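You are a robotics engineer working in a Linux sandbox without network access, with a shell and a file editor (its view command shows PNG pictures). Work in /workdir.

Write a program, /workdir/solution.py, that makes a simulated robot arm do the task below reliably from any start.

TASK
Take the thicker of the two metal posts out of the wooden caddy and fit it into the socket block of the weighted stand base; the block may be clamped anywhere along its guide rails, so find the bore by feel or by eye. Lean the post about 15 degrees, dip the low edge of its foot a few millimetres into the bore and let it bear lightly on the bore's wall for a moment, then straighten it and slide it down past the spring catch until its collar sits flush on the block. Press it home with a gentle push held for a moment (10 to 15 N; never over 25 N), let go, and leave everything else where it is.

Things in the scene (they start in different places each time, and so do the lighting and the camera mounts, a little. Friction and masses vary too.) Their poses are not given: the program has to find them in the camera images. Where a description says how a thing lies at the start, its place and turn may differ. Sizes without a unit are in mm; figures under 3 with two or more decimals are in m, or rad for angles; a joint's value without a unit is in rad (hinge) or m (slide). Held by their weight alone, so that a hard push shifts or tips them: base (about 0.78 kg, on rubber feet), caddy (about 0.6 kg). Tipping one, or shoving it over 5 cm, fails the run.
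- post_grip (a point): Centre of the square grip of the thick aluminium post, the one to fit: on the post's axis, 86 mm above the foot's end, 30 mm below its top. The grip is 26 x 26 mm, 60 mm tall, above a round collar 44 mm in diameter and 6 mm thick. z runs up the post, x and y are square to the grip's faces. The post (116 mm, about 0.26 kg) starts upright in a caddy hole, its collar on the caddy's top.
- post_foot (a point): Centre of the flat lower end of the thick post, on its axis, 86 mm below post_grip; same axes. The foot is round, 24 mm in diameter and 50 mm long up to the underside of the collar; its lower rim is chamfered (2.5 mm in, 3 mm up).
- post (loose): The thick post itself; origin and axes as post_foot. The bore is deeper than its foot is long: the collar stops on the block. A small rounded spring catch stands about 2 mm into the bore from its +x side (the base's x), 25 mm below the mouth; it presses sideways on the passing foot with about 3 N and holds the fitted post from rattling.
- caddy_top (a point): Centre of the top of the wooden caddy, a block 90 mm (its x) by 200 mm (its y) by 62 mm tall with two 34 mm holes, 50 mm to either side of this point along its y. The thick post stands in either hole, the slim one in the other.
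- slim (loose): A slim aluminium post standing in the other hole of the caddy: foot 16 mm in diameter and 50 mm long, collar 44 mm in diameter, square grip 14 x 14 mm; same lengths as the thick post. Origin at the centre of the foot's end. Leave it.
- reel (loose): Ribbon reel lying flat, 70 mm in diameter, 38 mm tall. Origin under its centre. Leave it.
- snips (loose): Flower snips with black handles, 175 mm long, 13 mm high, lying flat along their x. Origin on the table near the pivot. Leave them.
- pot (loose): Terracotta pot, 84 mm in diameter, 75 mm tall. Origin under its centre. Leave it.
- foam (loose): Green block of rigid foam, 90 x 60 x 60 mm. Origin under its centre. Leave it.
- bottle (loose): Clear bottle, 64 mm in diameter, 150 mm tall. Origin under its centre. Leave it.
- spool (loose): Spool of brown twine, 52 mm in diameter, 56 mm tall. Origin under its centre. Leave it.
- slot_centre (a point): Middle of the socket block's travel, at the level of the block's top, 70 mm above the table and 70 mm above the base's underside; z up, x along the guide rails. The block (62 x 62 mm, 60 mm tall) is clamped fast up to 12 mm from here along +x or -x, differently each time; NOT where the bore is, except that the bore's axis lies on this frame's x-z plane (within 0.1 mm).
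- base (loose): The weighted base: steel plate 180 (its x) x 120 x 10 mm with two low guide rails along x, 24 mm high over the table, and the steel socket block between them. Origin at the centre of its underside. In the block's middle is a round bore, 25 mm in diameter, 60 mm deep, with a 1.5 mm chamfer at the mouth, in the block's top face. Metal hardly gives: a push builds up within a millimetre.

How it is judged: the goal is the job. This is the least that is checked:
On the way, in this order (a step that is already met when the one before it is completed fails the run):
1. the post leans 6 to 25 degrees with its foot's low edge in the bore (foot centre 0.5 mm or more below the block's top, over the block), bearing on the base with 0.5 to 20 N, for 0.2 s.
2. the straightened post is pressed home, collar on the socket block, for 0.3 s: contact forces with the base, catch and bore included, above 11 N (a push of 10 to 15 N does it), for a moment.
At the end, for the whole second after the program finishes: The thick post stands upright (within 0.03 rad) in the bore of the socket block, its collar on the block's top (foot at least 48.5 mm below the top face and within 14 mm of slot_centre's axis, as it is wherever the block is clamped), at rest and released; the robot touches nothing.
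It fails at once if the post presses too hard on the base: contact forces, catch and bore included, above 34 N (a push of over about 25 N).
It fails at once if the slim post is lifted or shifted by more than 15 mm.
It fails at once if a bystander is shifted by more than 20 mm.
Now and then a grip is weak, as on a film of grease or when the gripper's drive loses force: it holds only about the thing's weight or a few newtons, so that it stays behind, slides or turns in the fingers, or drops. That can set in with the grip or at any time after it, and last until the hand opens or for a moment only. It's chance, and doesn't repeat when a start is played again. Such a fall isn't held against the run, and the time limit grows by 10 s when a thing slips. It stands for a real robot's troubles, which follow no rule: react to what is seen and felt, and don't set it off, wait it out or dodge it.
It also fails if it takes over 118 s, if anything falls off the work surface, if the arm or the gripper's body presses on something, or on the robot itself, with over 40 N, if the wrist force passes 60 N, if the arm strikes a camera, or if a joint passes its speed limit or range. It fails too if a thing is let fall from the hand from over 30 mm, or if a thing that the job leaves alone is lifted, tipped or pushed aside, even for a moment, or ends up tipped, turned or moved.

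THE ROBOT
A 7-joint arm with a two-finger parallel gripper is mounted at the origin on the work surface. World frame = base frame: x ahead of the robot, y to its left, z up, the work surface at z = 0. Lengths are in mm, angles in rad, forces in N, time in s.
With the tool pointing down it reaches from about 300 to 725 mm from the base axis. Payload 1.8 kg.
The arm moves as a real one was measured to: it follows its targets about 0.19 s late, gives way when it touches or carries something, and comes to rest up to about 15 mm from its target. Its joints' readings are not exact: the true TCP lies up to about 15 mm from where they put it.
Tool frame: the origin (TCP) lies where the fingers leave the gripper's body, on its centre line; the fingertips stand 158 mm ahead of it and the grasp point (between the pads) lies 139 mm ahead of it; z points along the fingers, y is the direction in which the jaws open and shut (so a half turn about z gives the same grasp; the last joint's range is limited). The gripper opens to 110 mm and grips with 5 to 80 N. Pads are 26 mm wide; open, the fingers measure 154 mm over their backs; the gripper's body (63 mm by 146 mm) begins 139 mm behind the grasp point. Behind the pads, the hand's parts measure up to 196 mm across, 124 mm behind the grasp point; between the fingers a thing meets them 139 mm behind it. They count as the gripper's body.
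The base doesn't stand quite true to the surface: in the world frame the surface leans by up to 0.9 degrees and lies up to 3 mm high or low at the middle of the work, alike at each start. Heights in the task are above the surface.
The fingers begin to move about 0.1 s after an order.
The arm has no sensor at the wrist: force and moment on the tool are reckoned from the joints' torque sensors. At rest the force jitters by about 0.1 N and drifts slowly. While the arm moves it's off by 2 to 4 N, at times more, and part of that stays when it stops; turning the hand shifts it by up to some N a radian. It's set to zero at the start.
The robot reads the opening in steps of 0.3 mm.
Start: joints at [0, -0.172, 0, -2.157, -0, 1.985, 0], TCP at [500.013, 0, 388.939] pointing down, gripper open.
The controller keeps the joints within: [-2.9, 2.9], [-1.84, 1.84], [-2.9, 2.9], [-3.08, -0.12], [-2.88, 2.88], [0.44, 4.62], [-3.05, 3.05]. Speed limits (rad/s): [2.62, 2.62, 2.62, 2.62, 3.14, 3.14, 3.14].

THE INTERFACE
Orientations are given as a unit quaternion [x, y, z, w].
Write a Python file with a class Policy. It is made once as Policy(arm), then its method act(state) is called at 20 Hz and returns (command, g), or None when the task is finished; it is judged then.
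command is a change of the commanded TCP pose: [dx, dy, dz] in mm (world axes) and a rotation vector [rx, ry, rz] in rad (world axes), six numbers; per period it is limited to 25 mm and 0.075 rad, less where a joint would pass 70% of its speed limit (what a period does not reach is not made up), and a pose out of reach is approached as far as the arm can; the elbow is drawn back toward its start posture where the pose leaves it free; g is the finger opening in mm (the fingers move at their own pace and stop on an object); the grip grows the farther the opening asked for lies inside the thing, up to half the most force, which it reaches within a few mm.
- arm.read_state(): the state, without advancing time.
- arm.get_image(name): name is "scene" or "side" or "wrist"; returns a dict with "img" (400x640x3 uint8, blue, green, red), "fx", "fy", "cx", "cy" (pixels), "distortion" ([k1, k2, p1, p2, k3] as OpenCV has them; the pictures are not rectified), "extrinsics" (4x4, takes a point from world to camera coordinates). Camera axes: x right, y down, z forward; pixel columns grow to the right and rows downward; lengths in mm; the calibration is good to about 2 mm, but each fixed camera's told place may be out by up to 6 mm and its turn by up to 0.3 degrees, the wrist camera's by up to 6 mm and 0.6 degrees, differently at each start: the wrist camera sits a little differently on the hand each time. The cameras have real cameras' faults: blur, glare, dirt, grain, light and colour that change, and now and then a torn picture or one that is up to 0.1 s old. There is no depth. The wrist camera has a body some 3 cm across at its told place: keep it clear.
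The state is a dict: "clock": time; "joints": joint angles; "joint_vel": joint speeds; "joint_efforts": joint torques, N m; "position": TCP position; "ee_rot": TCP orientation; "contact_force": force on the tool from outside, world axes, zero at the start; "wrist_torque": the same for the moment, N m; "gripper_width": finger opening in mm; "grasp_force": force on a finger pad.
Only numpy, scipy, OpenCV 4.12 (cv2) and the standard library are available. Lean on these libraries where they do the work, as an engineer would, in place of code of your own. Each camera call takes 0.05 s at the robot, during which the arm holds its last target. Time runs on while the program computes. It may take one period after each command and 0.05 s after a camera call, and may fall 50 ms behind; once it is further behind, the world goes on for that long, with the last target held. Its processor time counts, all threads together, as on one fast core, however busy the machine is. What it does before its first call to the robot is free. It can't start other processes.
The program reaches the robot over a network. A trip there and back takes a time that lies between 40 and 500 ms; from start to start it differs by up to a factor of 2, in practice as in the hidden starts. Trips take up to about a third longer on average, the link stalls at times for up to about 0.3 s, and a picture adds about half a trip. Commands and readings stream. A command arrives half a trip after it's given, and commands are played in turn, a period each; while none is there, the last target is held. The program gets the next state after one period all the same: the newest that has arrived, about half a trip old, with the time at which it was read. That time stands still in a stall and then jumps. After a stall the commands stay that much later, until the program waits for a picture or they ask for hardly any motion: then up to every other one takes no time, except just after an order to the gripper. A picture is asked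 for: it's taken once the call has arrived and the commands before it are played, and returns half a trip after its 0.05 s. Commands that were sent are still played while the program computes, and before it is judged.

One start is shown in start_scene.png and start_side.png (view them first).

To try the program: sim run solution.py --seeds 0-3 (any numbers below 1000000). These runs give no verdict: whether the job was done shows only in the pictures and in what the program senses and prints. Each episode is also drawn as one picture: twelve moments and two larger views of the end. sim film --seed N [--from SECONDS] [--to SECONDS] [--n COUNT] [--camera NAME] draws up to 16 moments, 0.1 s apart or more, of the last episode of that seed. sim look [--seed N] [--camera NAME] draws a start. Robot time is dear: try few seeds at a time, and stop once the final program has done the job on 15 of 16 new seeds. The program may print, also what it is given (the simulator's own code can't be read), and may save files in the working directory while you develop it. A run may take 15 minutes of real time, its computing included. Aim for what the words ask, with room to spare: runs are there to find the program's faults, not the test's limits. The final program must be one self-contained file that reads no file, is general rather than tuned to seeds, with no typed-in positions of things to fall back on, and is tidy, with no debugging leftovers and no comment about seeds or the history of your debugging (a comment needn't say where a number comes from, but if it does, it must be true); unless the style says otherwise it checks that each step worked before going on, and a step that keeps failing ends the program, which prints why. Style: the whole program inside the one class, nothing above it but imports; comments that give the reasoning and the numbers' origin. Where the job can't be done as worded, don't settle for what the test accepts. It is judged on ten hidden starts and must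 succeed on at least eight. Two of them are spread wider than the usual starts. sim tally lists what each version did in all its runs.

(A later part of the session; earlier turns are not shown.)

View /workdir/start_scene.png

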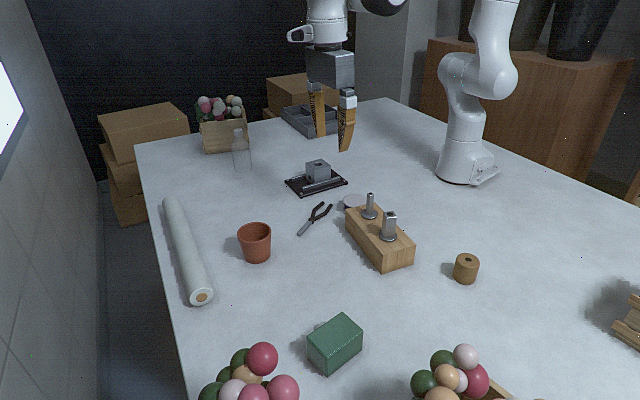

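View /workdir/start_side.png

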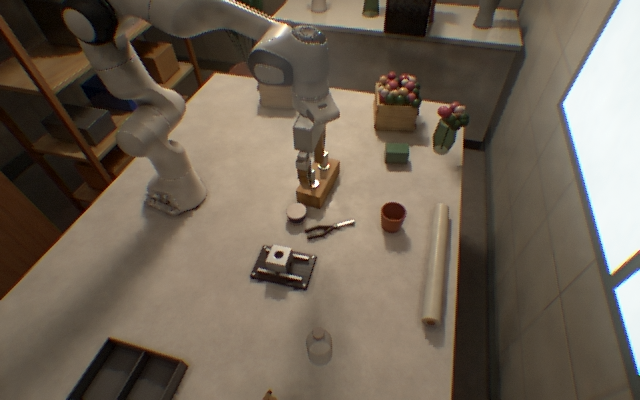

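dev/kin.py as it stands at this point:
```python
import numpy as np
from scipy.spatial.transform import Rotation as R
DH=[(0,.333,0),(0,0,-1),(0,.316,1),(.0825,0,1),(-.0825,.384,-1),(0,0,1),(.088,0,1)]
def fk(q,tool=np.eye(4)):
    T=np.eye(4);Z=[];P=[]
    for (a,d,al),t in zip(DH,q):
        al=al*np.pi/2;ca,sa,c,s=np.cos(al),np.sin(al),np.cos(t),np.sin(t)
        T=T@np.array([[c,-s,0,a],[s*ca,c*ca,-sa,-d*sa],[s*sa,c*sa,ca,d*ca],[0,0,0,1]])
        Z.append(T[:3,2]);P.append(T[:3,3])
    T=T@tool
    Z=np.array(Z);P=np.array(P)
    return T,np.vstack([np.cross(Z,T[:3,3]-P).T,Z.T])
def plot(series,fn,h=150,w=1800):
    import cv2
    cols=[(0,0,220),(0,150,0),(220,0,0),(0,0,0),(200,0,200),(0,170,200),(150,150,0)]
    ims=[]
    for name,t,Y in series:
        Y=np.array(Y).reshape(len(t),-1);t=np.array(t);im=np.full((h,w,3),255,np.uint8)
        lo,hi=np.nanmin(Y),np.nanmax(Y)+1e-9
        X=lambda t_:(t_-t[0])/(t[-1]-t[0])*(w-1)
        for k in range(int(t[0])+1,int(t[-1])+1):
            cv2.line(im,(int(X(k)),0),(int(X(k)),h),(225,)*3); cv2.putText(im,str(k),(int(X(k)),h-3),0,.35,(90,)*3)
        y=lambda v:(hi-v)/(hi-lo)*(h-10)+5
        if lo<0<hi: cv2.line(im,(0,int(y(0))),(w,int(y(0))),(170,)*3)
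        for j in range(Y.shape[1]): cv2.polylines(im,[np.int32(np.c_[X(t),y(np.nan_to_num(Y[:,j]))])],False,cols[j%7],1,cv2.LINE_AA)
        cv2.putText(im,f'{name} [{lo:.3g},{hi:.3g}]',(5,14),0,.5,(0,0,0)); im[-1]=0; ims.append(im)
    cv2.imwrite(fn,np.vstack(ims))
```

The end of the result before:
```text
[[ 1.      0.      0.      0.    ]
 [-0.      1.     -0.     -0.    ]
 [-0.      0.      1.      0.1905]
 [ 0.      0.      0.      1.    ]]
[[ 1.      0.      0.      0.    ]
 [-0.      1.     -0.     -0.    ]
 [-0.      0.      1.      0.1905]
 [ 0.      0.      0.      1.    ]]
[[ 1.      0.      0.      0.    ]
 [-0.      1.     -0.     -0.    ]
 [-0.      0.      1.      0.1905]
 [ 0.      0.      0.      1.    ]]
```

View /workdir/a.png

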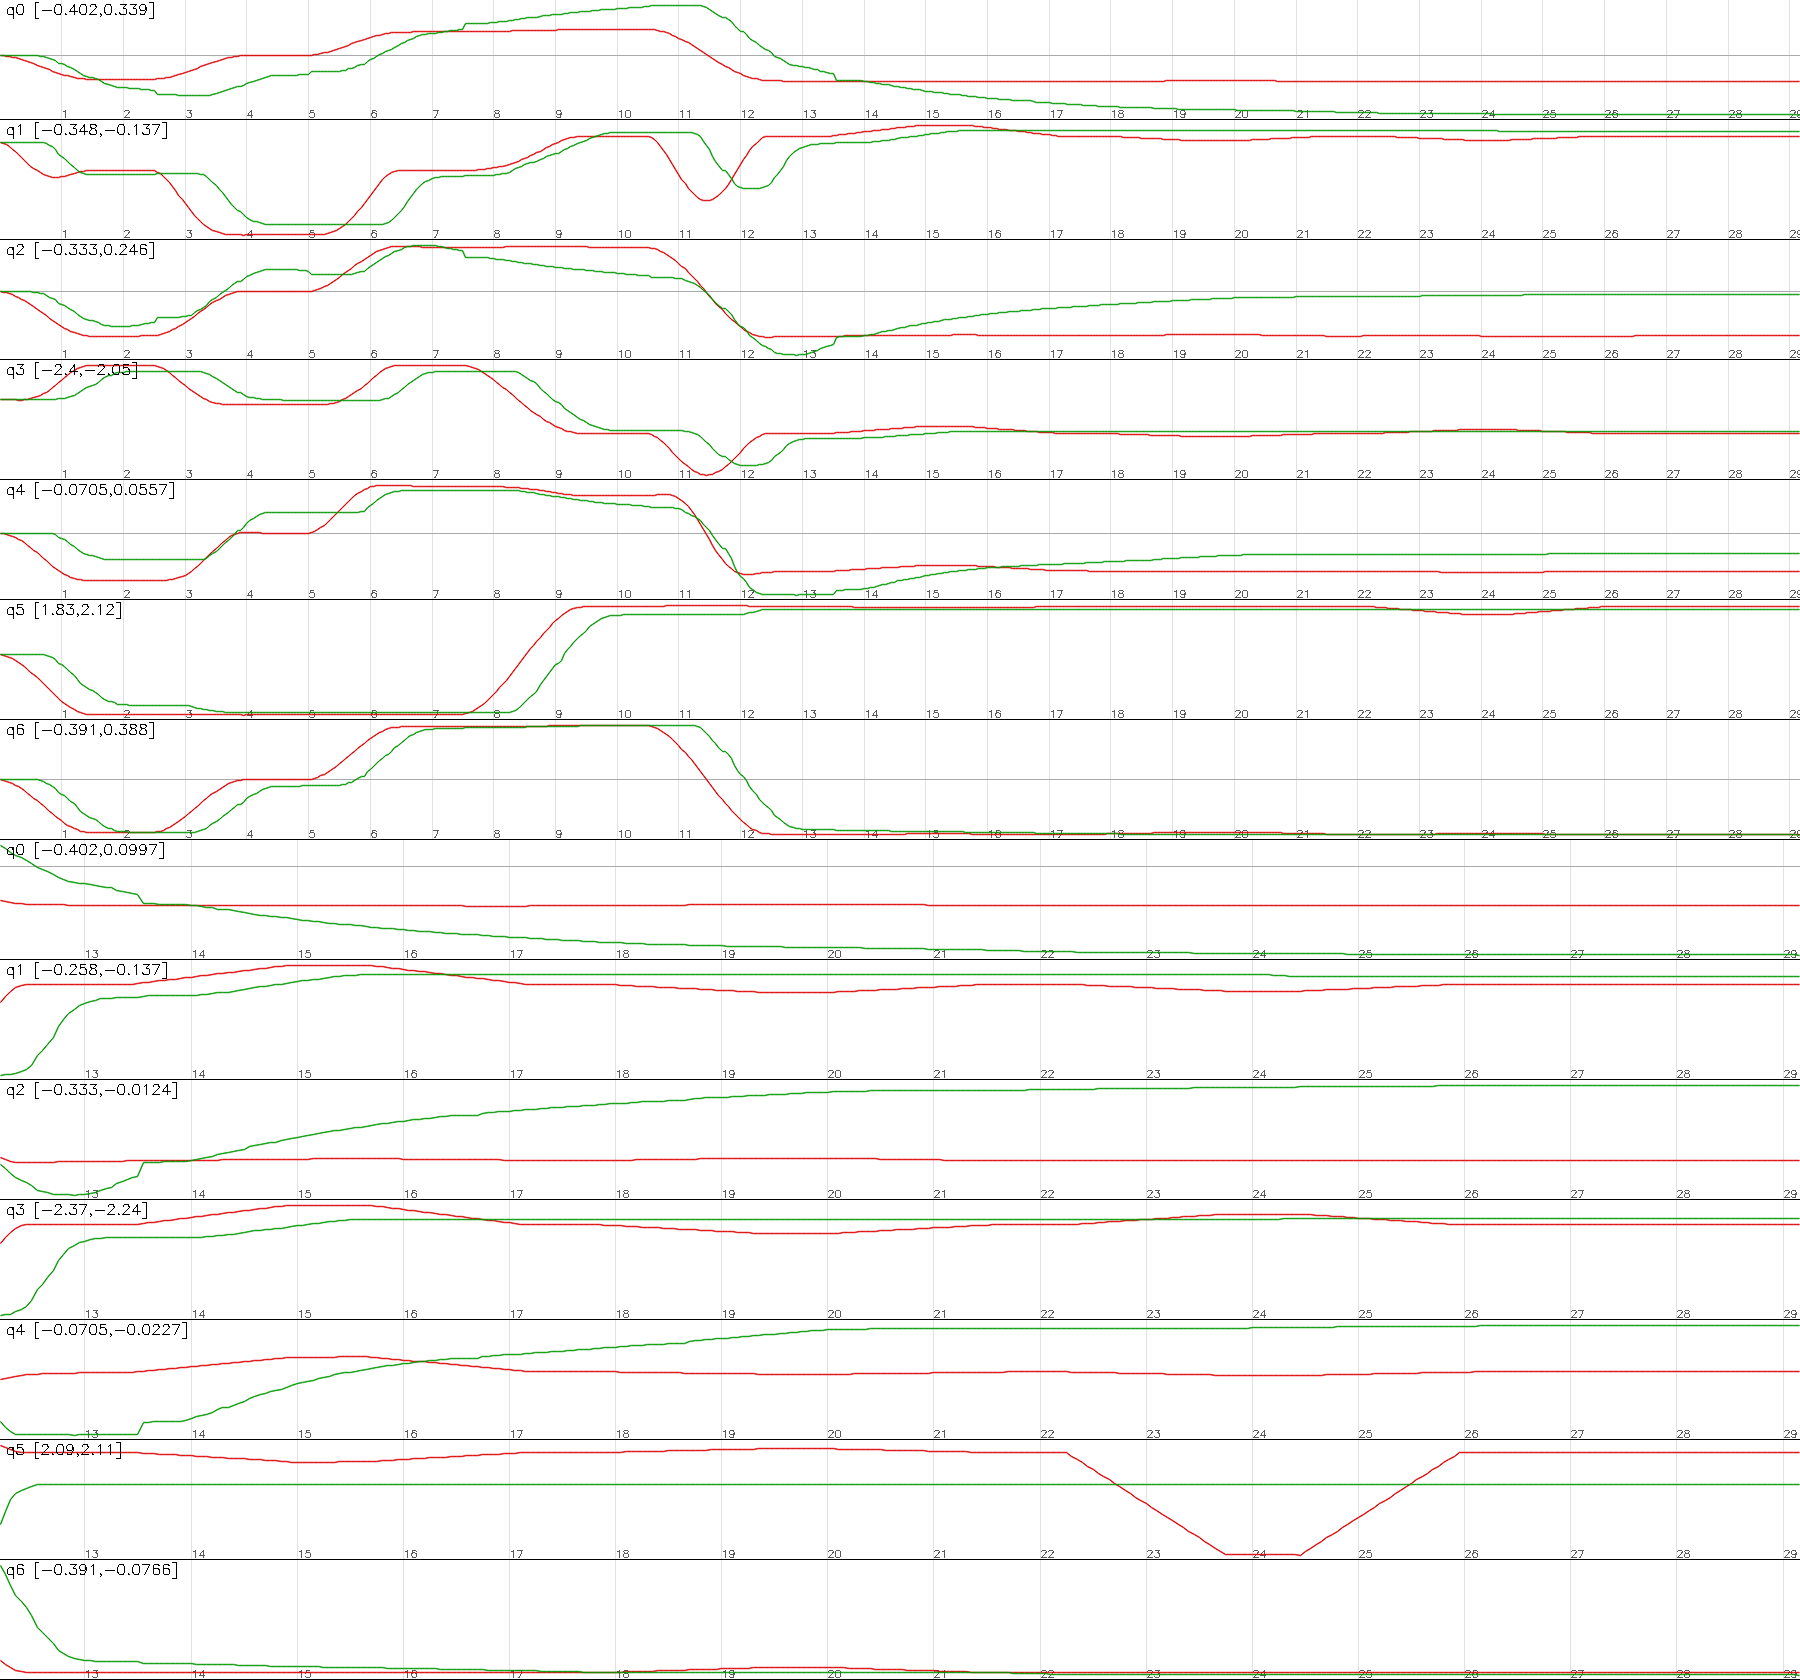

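```bash
cd /workdir; cat > dev/probe2.py <<'E'
import numpy as np, pickle, time, os
from scipy.spatial.transform import Rotation as R
DH=[(0,.333,0),(0,0,-1),(0,.316,1),(.0825,0,1),(-.0825,.384,-1),(0,0,1),(.088,0,1)]
def jac(q):
    T=np.eye(4);Z=[];P=[]
    for (a,d,al),t in zip(DH,q):
        al=al*np.pi/2;ca,sa,c,s=np.cos(al),np.sin(al),np.cos(t),np.sin(t)
        T=T@np.array([[c,-s,0,a],[s*ca,c*ca,-sa,-d*sa],[s*sa,c*sa,ca,d*ca],[0,0,0,1]])
        Z.append(T[:3,2]);P.append(T[:3,3])
    p=T[:3,3]+T[:3,2]*.1905
    Z=np.array(Z);P=np.array(P)
    return np.vstack([1000*np.cross(Z,p-P).T,Z.T])
class Policy:
    def __init__(s,arm):
        s.arm=arm; s.log=[]; s.imgs=[]; s.gen=None; s.g=110; s.A=0; s.per=4; s.k=0
    def act(s,st):
        s.st=st
        if s.gen is None:
            s.p=np.array(st['position'],float); s.r=R.from_quat(st['ee_rot']); s.gen=s.main(); s.cp=s.p.copy(); s.cr=s.r
        try: next(s.gen)
        except StopIteration:
            pickle.dump((s.log,s.imgs),open(f'data/dith_{int(time.time()*1000)}.pkl','wb')); return None
        s.k+=1
        d=jac(st['joints'])@(np.array([1,1,0,-1,-1,1,1.5])*s.A*np.sign(np.sin(2*np.pi*(s.k+.5)/s.per)))
        p=s.p+d[:3]; r=R.from_rotvec(d[3:])*s.r
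        c=np.r_[p-s.cp,(r*s.cr.inv()).as_rotvec()]
        c*=min(1,24.9/(np.linalg.norm(c[:3])+1e-9),.074/(np.linalg.norm(c[3:])+1e-9))
        s.cp=s.cp+c[:3]; s.cr=R.from_rotvec(c[3:])*s.cr
        s.log.append((dict(st),s.p.copy(),s.r.as_quat(),s.cp.copy(),s.cr.as_quat()))
        return c,s.g
    def move(s,p,r,T):
        n=int(T*20); p0=s.p.copy(); r0=s.r; rv=(r*r0.inv()).as_rotvec()
        for i in range(1,n+1):
            u=i/n; u=u*u*(3-2*u)
            s.p=p0+(np.array(p)-p0)*u; s.r=R.from_rotvec(rv*u)*r0
            yield
    def wait(s,T):
        for i in range(int(T*20)): yield
    def snap(s,n):
        im=s.arm.get_image(n); st=s.arm.read_state(); s.imgs.append((n,im,st))
    def main(s):
        r0=R.from_quat([1,0,0,0])
        for n in('scene','side','wrist'): s.snap(n)
        for p in ([450,-200,450],[450,200,450]):
            yield from s.move(p,r0,1.8); yield from s.wait(.8); s.snap('wrist')
        yield from s.move([480,200,340],r0,1.5); yield from s.wait(.8); s.snap('wrist')
        for per,A in((4,.006),(4,.011),(8,.009)):
            s.per=per;s.A=A
            yield from s.wait(1.2)
            for d in ([4,4,0],[0,0,4],[-4,-4,-4]):
                yield from s.move(s.p+d,r0,.3); yield from s.wait(1.2)
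        s.A=0
        # slow sweeps of every axis, for the friction of each joint
        for d in np.eye(6):
            p0=s.p.copy()
            for sg,T in((1,.8),(-1,1.4),(0,.8)):
                yield from s.move(p0+d[:3]*25*sg,R.from_rotvec(d[3:]*.09*sg)*r0,T)
        yield from s.wait(1)
E
sim run dev/probe2.py --seeds 4; cat > dev/v3.py <<'E'
import pickle,glob,sys
sys.path.insert(0,'dev')
from kin import *
log,imgs=pickle.load(open(sorted(glob.glob('data/dith*'))[-1],'rb'))
log=log[130:]
t=np.arange(len(log))*.05
P=np.array([l[1] for l in log]);M=np.array([l[0]['position'] for l in log]);F=np.array([l[0]['contact_force'] for l in log])
r0=R.from_quat([1,0,0,0])
RM=np.array([(R.from_quat(l[0]['ee_rot'])*r0).as_rotvec() for l in log]);RP=np.array([(R.from_quat(l[2])*r0).as_rotvec() for l in log])
n=370
plot([(f'p{j}',t[15:n],np.c_[P[15:n,j],M[15:n,j]]) for j in range(3)]+[('rot',t[15:n],RM[15:n]),('F',t[15:n],F[15:n])]+[(f'p{j}',t[n:],np.c_[P[n:,j],M[n:,j]]) for j in range(3)]+[('rot',t[n:],np.c_[RM,RP][n:]),('F',t[n:],F[n:])],'a.png',h=160)
E
python3 dev/v3.py
```

View /workdir/a.png

```text
seed 4: ran (47.85 s)
  peaks (forces smoothed over 0.04 s; joint_speed as a share of its limit): {'wrist_N': 1.71, 'joint_speed': 0.2}
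seed 4 drawn, picture: /workdir/pics/film_3_4.png
1 run
```

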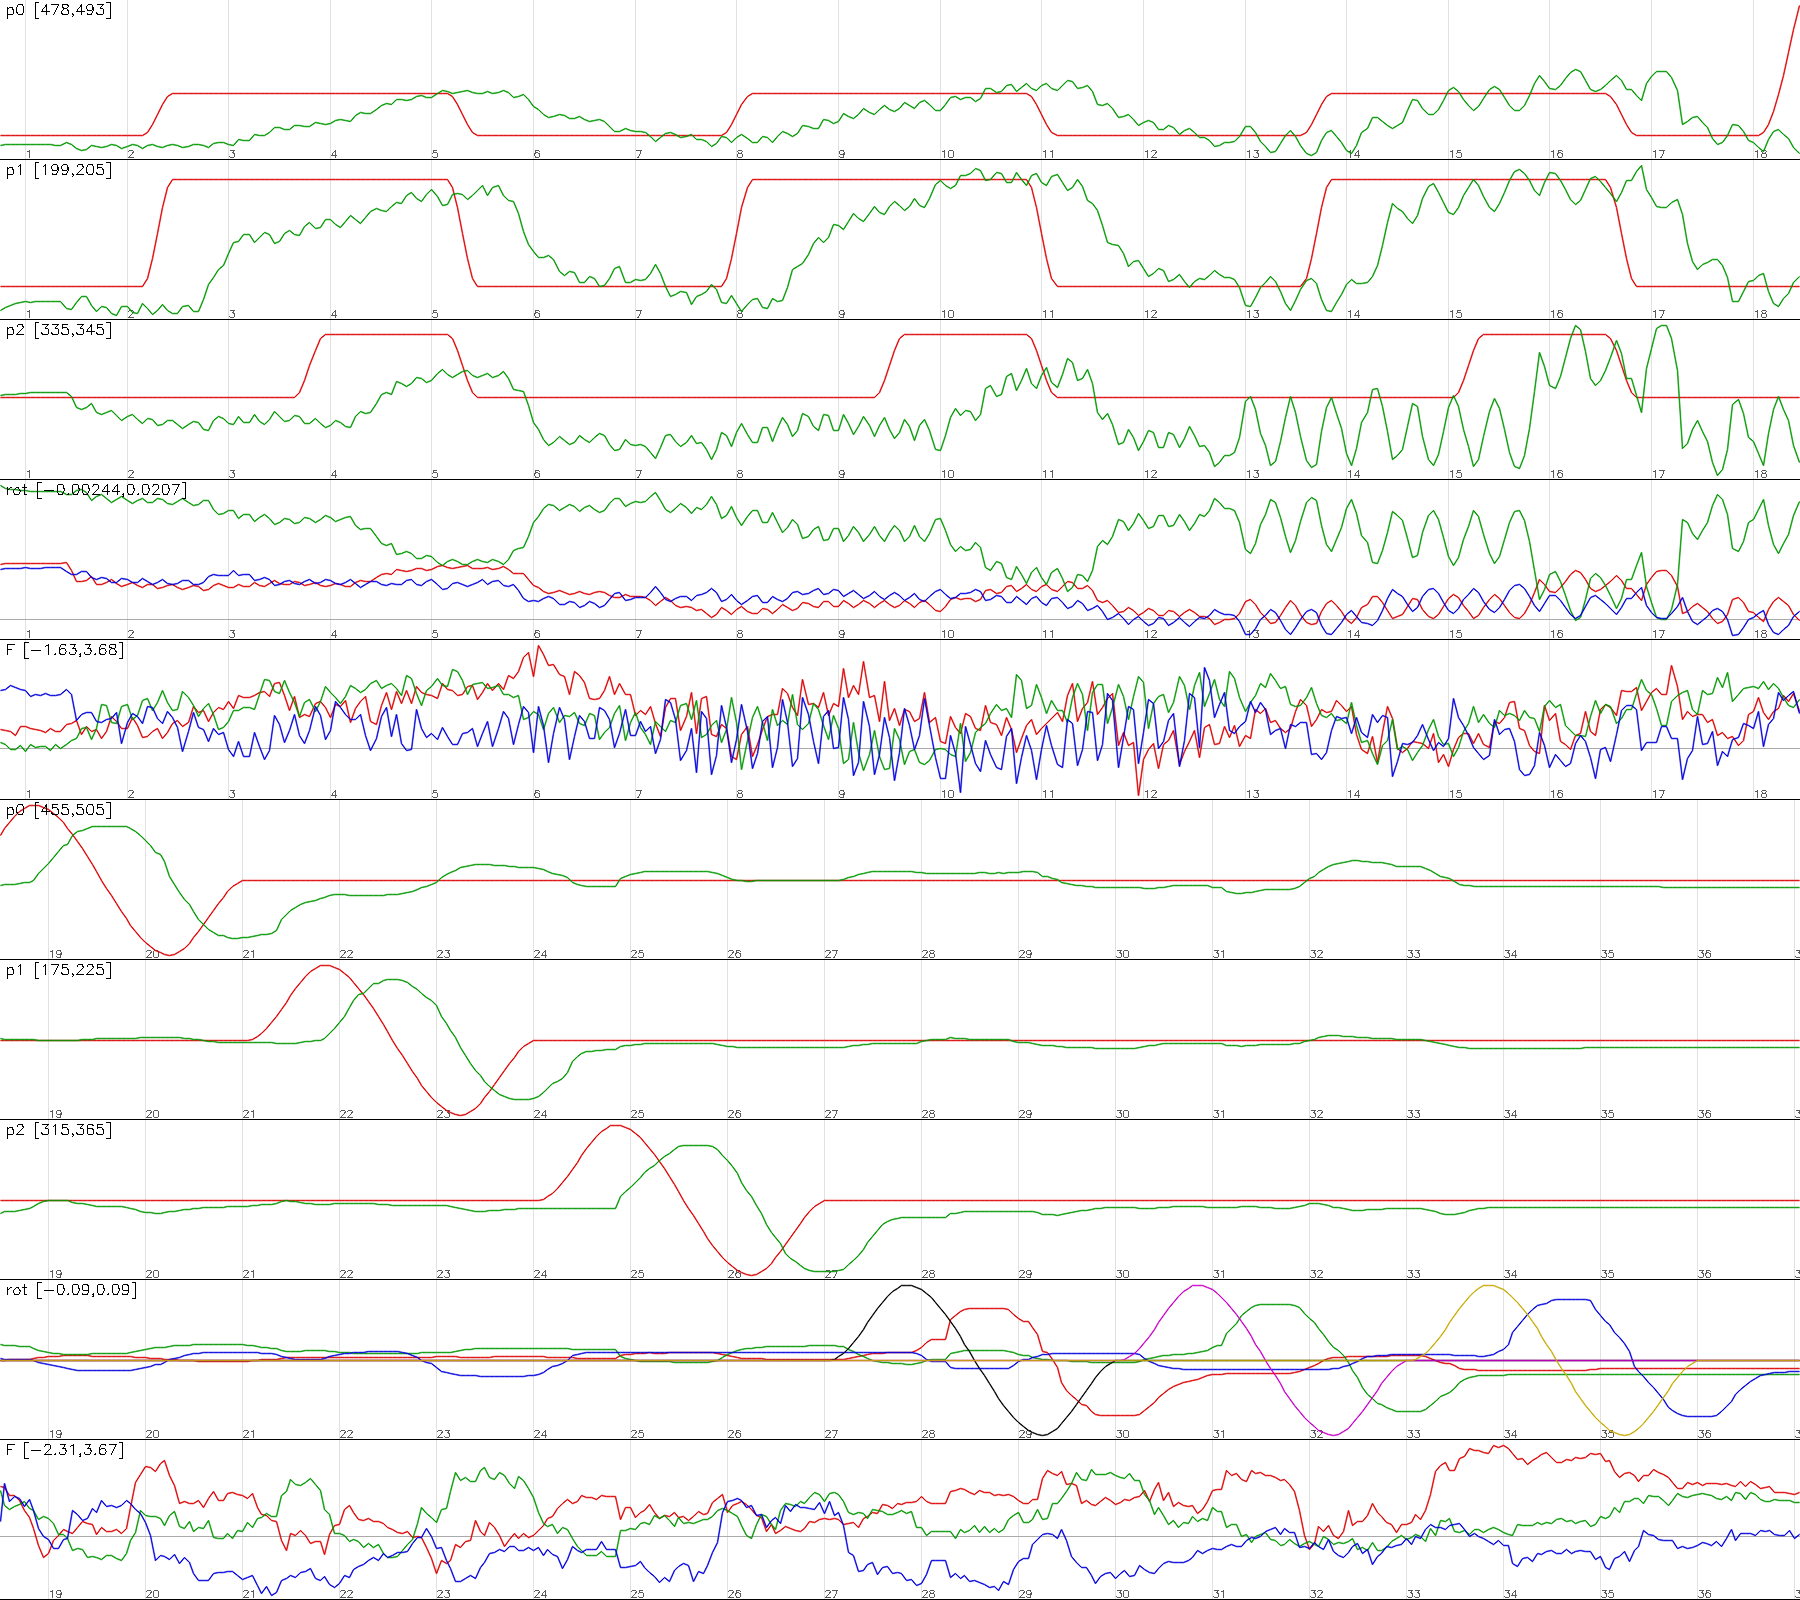

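```bash
cd /workdir; cat > dev/v4.py <<'E'
import pickle,glob,sys
sys.path.insert(0,'dev')
from kin import *
np.set_printoptions(precision=4,suppress=True,linewidth=200)
log,imgs=pickle.load(open(sorted(glob.glob('data/dith*'))[-1],'rb'))
tool=np.eye(4);tool[2,3]=.1905
S=[]
log=log[480:]
E=[];V=[]
D=9
for i in range(D,len(log)):
    st=log[i][0];p,r=log[i-D][3:5]
    T,J=fk(st['joints'],tool)
    e=np.r_[p/1000-T[:3,3],(R.from_quat(r)*R.from_matrix(T[:3,:3]).inv()).as_rotvec()]
    E.append(np.linalg.pinv(J)@e);V.append(st['joint_vel'])
E=np.array(E);V=np.array(V);t=np.arange(len(E))*.05
plot([(f'q{j}',t,np.c_[E[:,j],V[:,j]*.15]) for j in range(7)]+[('age',t,[l[0]['clock']-i*.05 for i,l in enumerate(log[D:])])],'a.png',h=200)
for j in range(7):
    m=abs(V[:,j])>.012
    print(j,np.linalg.lstsq(np.c_[np.sign(V[m,j]),V[m,j],np.ones(m.sum())],E[m,j],rcond=None)[0])
E
python3 dev/v4.py
```

View /workdir/a.png

```text
0 [0.0029 0.0805 0.0004]
1 [ 0.0109  0.2528 -0.0065]
2 [0.0044 0.0914 0.001 ]
3 [ 0.0153  0.2389 -0.0018]
4 [0.0169 0.2643 0.0027]
5 [ 0.0168  0.2606 -0.0019]
6 [ 0.0243  0.1603 -0.0027]
```

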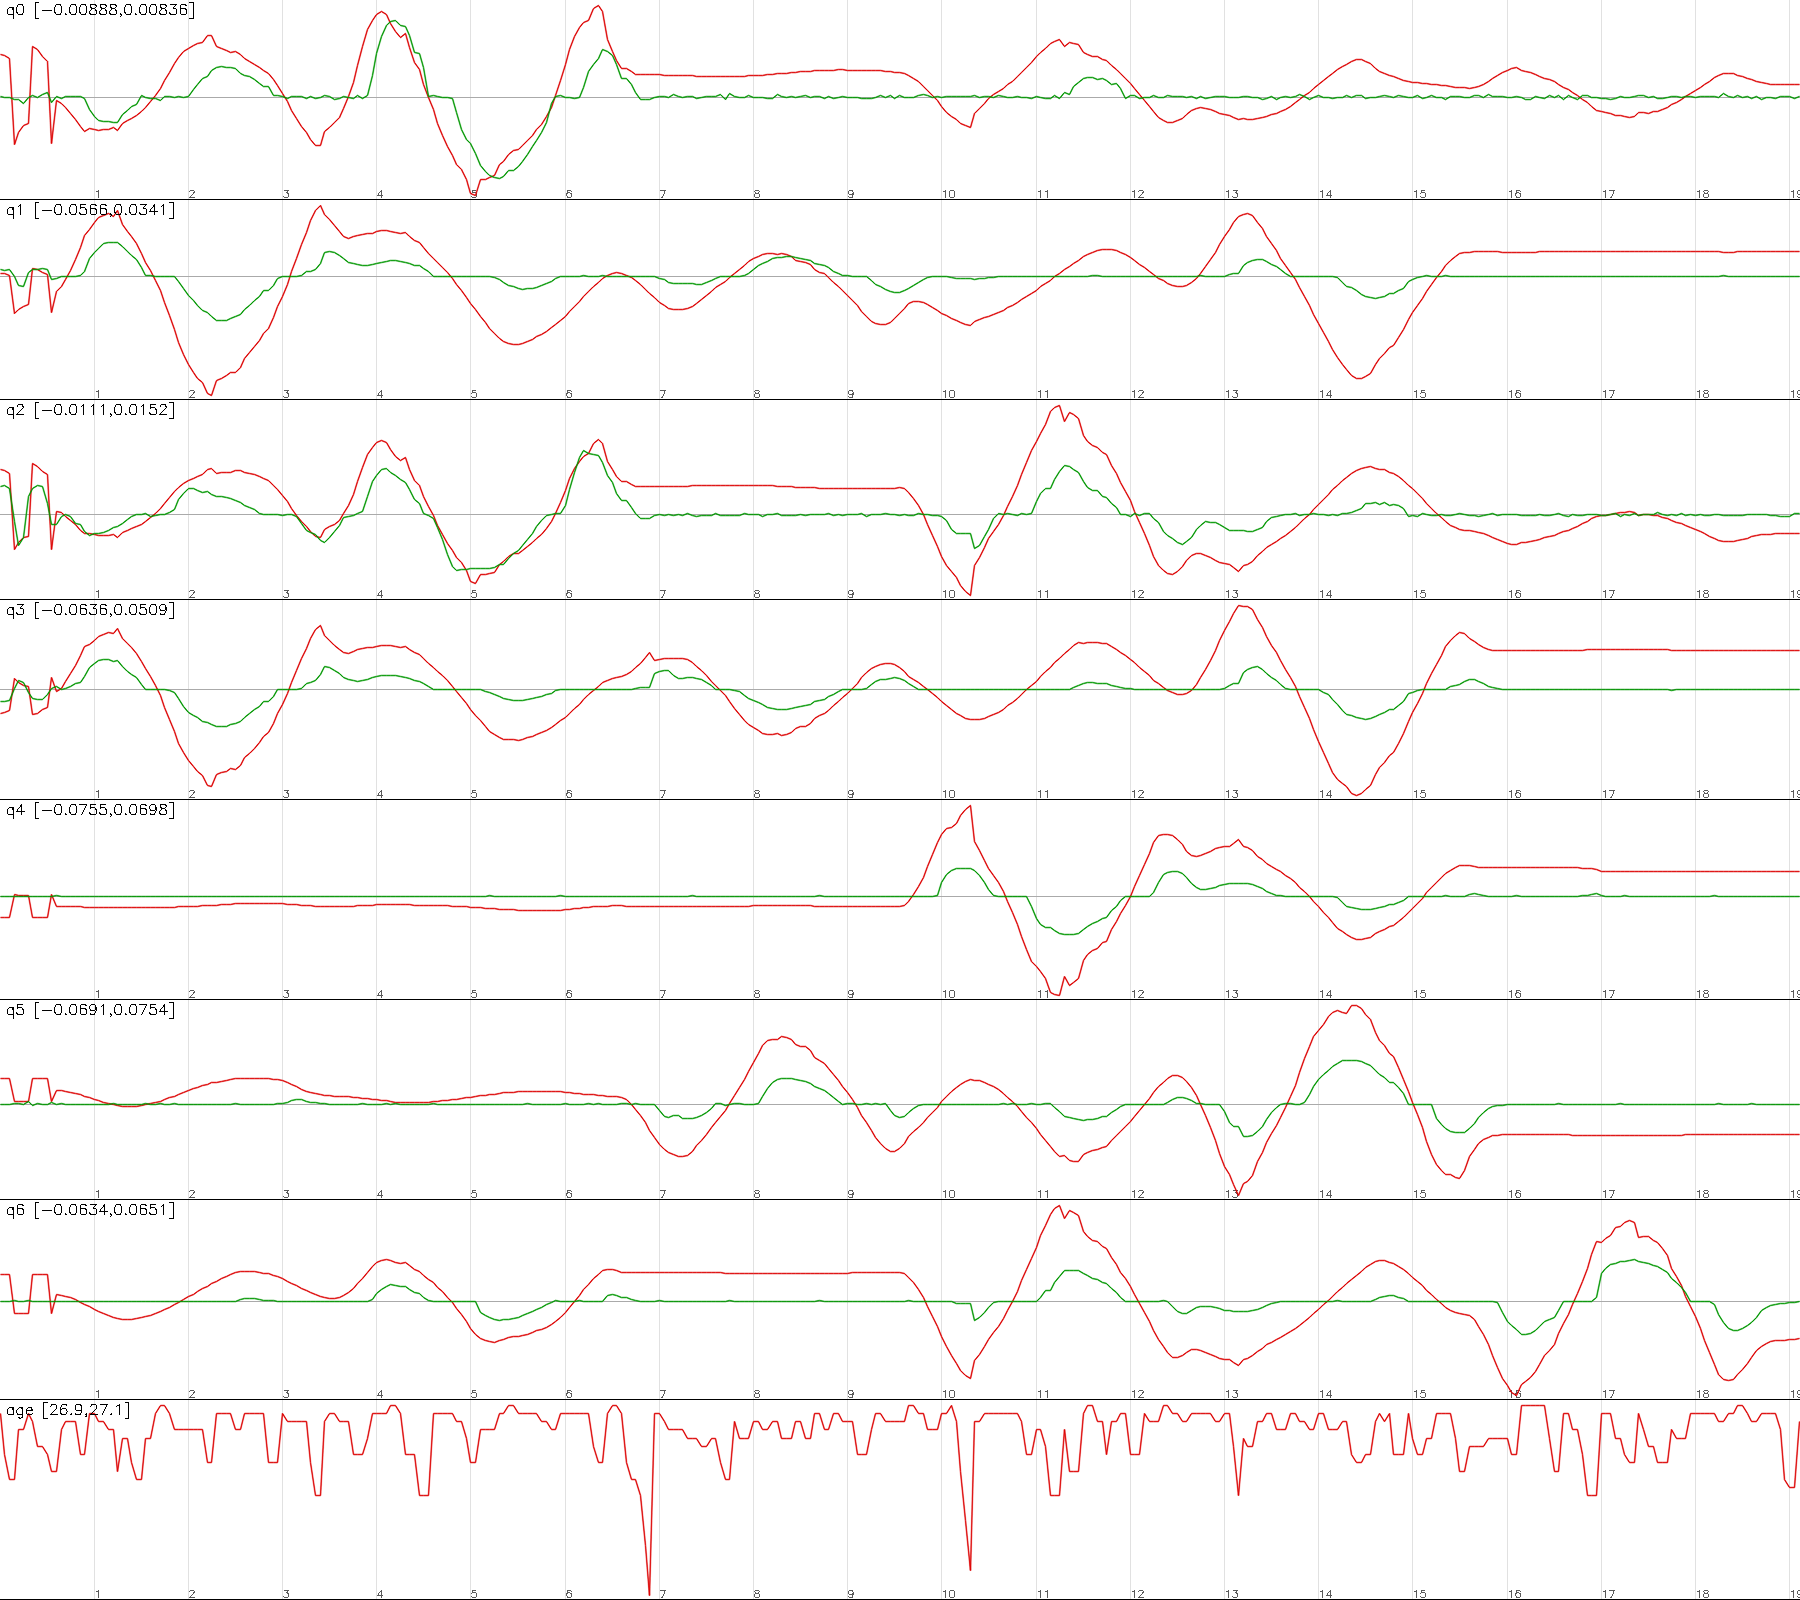

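```bash
cd /workdir; cat > dev/v5.py <<'E'
import pickle,glob,sys
sys.path.insert(0,'dev')
from kin import *
from scipy.optimize import least_squares
np.set_printoptions(precision=3,suppress=True,linewidth=200)
log,imgs=pickle.load(open(sorted(glob.glob('data/dith*'))[-1],'rb'))
tool=np.eye(4);tool[2,3]=.1905
log=log[490:]
ck=np.array([l[0]['clock'] for l in log]); age=ck-np.arange(len(log))*.05; age=age.max()-age
def prep(D):
  E=[];V=[];JJ=[];Tq=[]
  CP=np.array([l[3] for l in log]);CR=np.array([(R.from_quat(l[4])*R.from_quat([1,0,0,0])).as_rotvec() for l in log])
  for i in range(16,len(log)):
    st=log[i][0];k=i-D-age[i]/.05;k0=int(k);u=k-k0
    p=CP[k0]*(1-u)+CP[k0+1]*u;r=R.from_rotvec(CR[k0]*(1-u)+CR[k0+1]*u)*R.from_quat([1,0,0,0])
    T,J=fk(st['joints'],tool)
    e=np.r_[p/1000-T[:3,3],(r*R.from_matrix(T[:3,:3]).inv()).as_rotvec()]
    E.append(np.linalg.pinv(J)@e);V.append(st['joint_vel']);JJ.append(J);Tq.append(T[:3,2])
  return map(np.array,(E,V,JJ,Tq))
for D in (7,8,9,10,11,12):
  E,V,JJ,Z=prep(D);A=np.gradient(V,axis=0)/.05
  def tor(x):
    J=JJ.copy(); J[:,:3]+=np.cross(J[:,3:].transpose(0,2,1),(Z*x[9])[:,None]).transpose(0,2,1)
    Kx=np.r_[[750]*3,[x[7]]*3];Dx=np.r_[[x[8]]*3,[x[10]]*3]
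    return E*x[:7]+np.einsum('nij,i,nik,nk->nj',J,Kx,J,E),V*x[11:18]+np.einsum('nij,i,nik,nk->nj',J,Dx,J,V)
  m=abs(V)>.01
  x0=np.r_[40,30,50,25,35,25,10,15,37,-.08,2,4,6,5,5,3,2,1,[1]*7,[0]*7,[.5]*7]
  def res(x):
    a,b=tor(x); r=(a-b-x[18:25]*np.sign(V)-x[25:32]-x[32:]*A)/x[18:25]
    return np.r_[r[m],(x-x0)[:7]/x0[:7]*.3]
  s=least_squares(res,x0,loss='soft_l1',f_scale=.1);x=s.x
  print(D,s.cost,'Kq',x[:7],'kr,dx,off,dr',x[7:11],'\n D',x[11:18],'F',x[18:25],'b',x[25:32],'M',x[32:])
  if D==9: a,b=tor(x);plot([(f'q{j}',np.arange(len(E))*.05,np.c_[a[:,j]-b[:,j],m[:,j]*np.sign(V[:,j])*x[18+j]+x[25+j]]) for j in range(7)],'a.png',h=170)
E
python3 dev/v5.py
```

View /workdir/a.png

```text
7 12.192387651365955 Kq [ 37.992 183.253 -37.006 151.941  43.486 -97.691  -2.401] kr,dx,off,dr [-2.817 81.075 -0.127 -0.917] 
 D [  7.96   34.156  12.335  15.04   11.784 -26.35   -0.205] F [ 1.881  5.353  1.401  6.366  0.857 -2.566 -0.118] b [ 0.053 -2.032  0.31  -0.561  0.142 -0.037  0.006] M [ 9.201  9.488  4.577  6.344  1.153 -3.181 -0.126]
8 8.77603522014667 Kq [ 44.42  159.521  37.795 106.814  34.312  69.961   4.796] kr,dx,off,dr [ 7.132 90.236 -0.076  1.837] 
 D [ 2.36  26.741 11.91   7.791  7.581 13.709  0.675] F [1.324 4.309 1.179 4.649 0.702 1.427 0.226] b [ 0.1   -1.957  0.341 -0.004  0.148  0.173 -0.019] M [5.681 6.109 3.154 3.51  0.702 1.389 0.194]
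9 6.536155603700317 Kq [ 46.112 152.431  44.319 101.555  48.422  74.736  10.134] kr,dx,off,dr [18.55  57.89  -0.068  3.811] 
 D [ 5.382 22.728 11.196  6.187  8.599 12.656  1.637] F [1.086 4.021 1.01  4.153 1.141 1.606 0.477] b [ 0.202 -2.003  0.357  0.229  0.208  0.167 -0.053] M [3.628 3.944 1.661 1.987 0.699 0.975 0.278]
10 5.381837659970988 Kq [ 44.075 146.998  58.249  95.176  53.224  75.186  11.688] kr,dx,off,dr [23.766 27.403 -0.059  3.852] 
 D [ 5.156 16.255  8.266  2.796  6.844  9.615  1.683] F [0.927 3.872 0.946 3.772 1.315 1.672 0.546] b [ 0.251 -2.009  0.368  0.37   0.227  0.169 -0.07 ] M [2.019 2.293 0.377 0.777 0.378 0.45  0.138]
11 5.4732922523158924 Kq [ 42.251 144.706  63.25   93.751  53.114  77.333  13.057] kr,dx,off,dr [27.197 -6.019 -0.052  3.205] 
 D [ 4.589  9.443  4.797 -1.367  4.018  6.395  1.453] F [0.811 3.803 0.892 3.597 1.357 1.73  0.582] b [ 0.275 -2.018  0.386  0.421  0.229  0.172 -0.084] M [ 1.193  0.985 -0.289 -0.14   0.021 -0.043 -0.046]
12 6.84807459963647 Kq [ 38.414 152.049  75.629  96.346  46.812  83.605  13.018] kr,dx,off,dr [ 25.684 -44.256  -0.047   1.903] 
 D [ 5.193  1.625  0.796 -7.911  0.86   3.005  0.695] F [0.766 3.953 0.938 3.734 1.206 1.782 0.543] b [ 0.257 -2.046  0.387  0.353  0.208  0.158 -0.084] M [ 1.156 -0.146 -1.039 -0.845 -0.215 -0.465 -0.211]
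```

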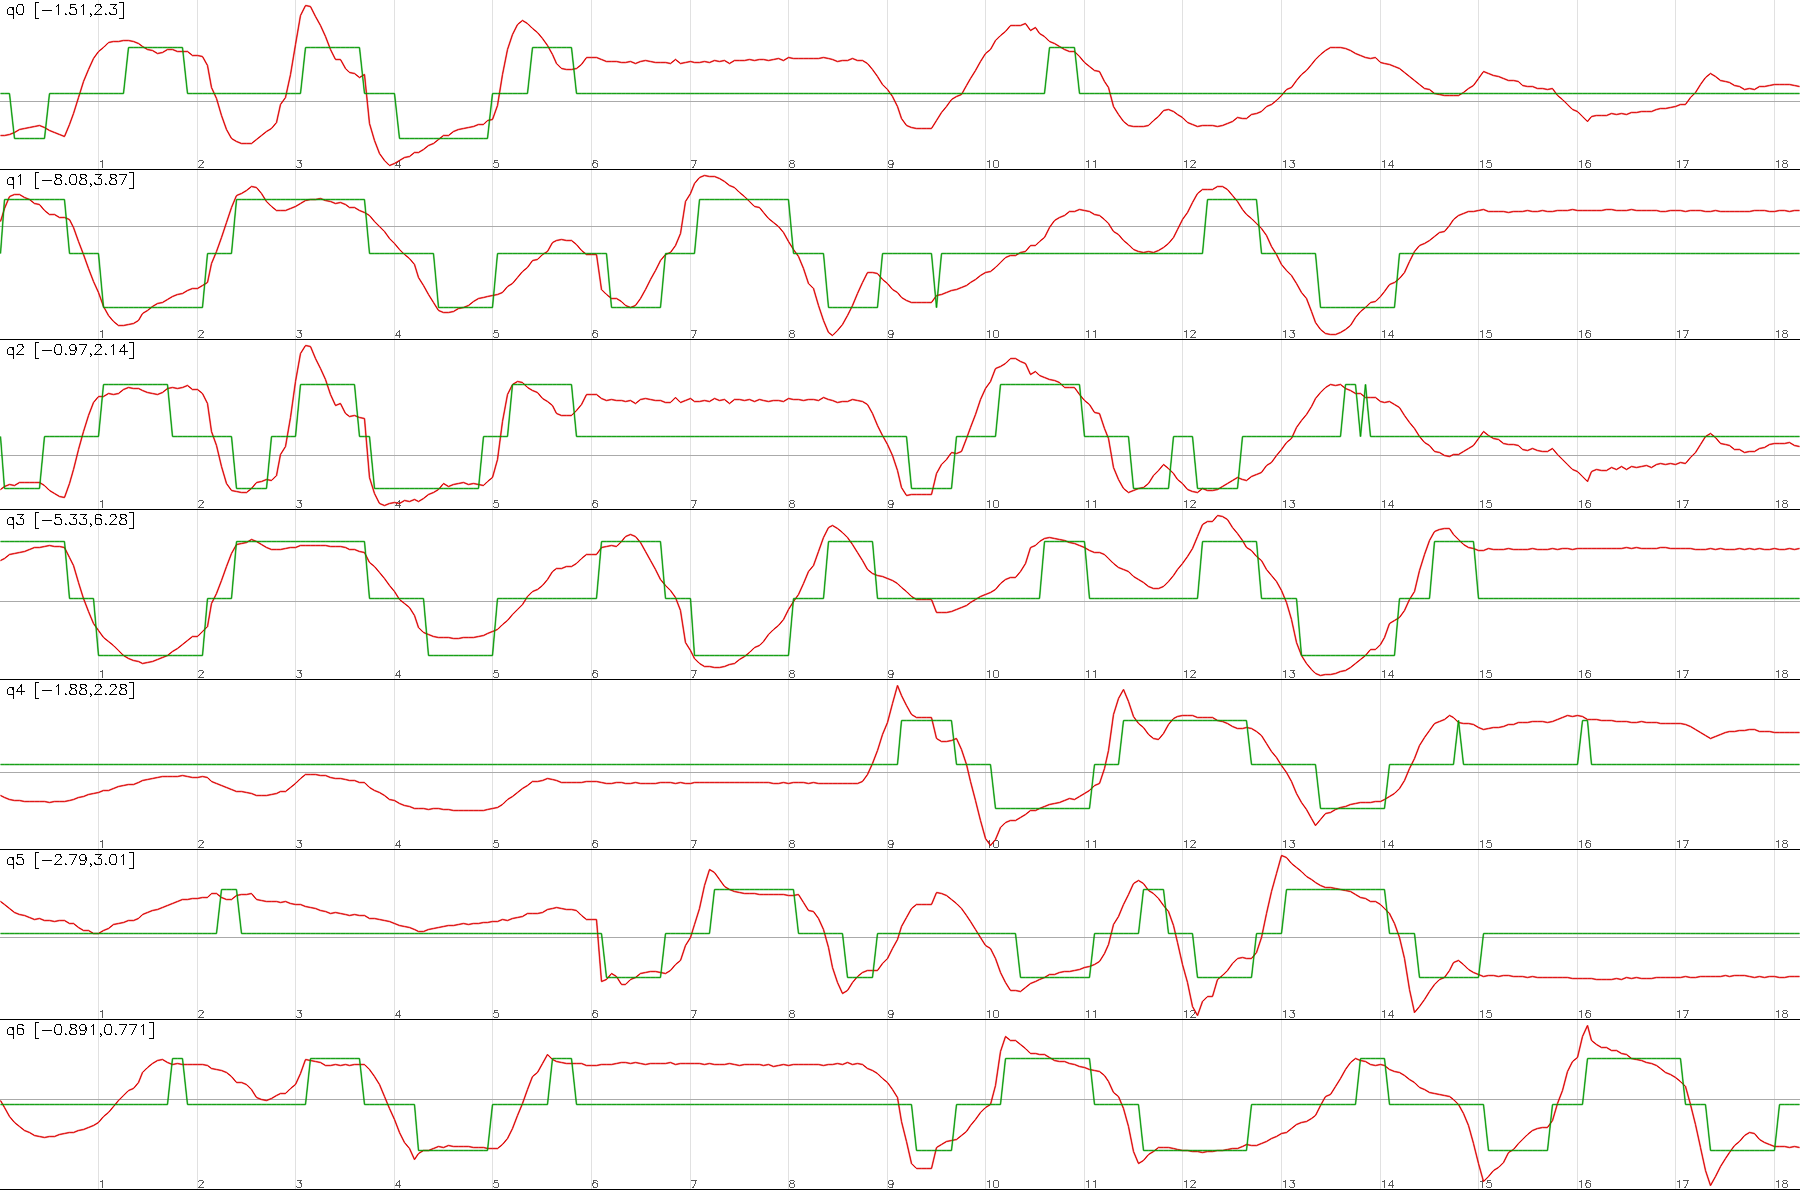

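```bash
cd /workdir; cat > dev/v6.py <<'E'
import pickle,glob,sys
sys.path.insert(0,'dev')
from kin import *
np.set_printoptions(precision=3,suppress=True,linewidth=200)
tool=np.eye(4);tool[2,3]=.1905
S=[]
for f,sl in((sorted(glob.glob('data/probe*'))[0],slice(280,None)),(sorted(glob.glob('data/dith*'))[-1],slice(140,None))):
  log=pickle.load(open(f,'rb'))[0][sl]
  t=np.arange(len(log))*.05
  F=np.array([l[0]['contact_force'] for l in log]);M=np.array([l[0]['wrist_torque'] for l in log]);E=np.array([l[0]['joint_efforts'] for l in log])
  JT=np.array([fk(l[0]['joints'],tool)[1].T@np.r_[f_,m] for l,f_,m in zip(log,F,M)])
  S+=[('F',t,F),('M',t,M),('E0-3',t,(E-E[0])[:,:4]),('JT0-3',t,-(JT-JT[0])[:,:4]),('E4-6',t,(E-E[0])[:,4:]),('JT4-6',t,-(JT-JT[0])[:,4:])]
plot(S,'a.png',h=140)
E
python3 dev/v6.py
```

View /workdir/a.png

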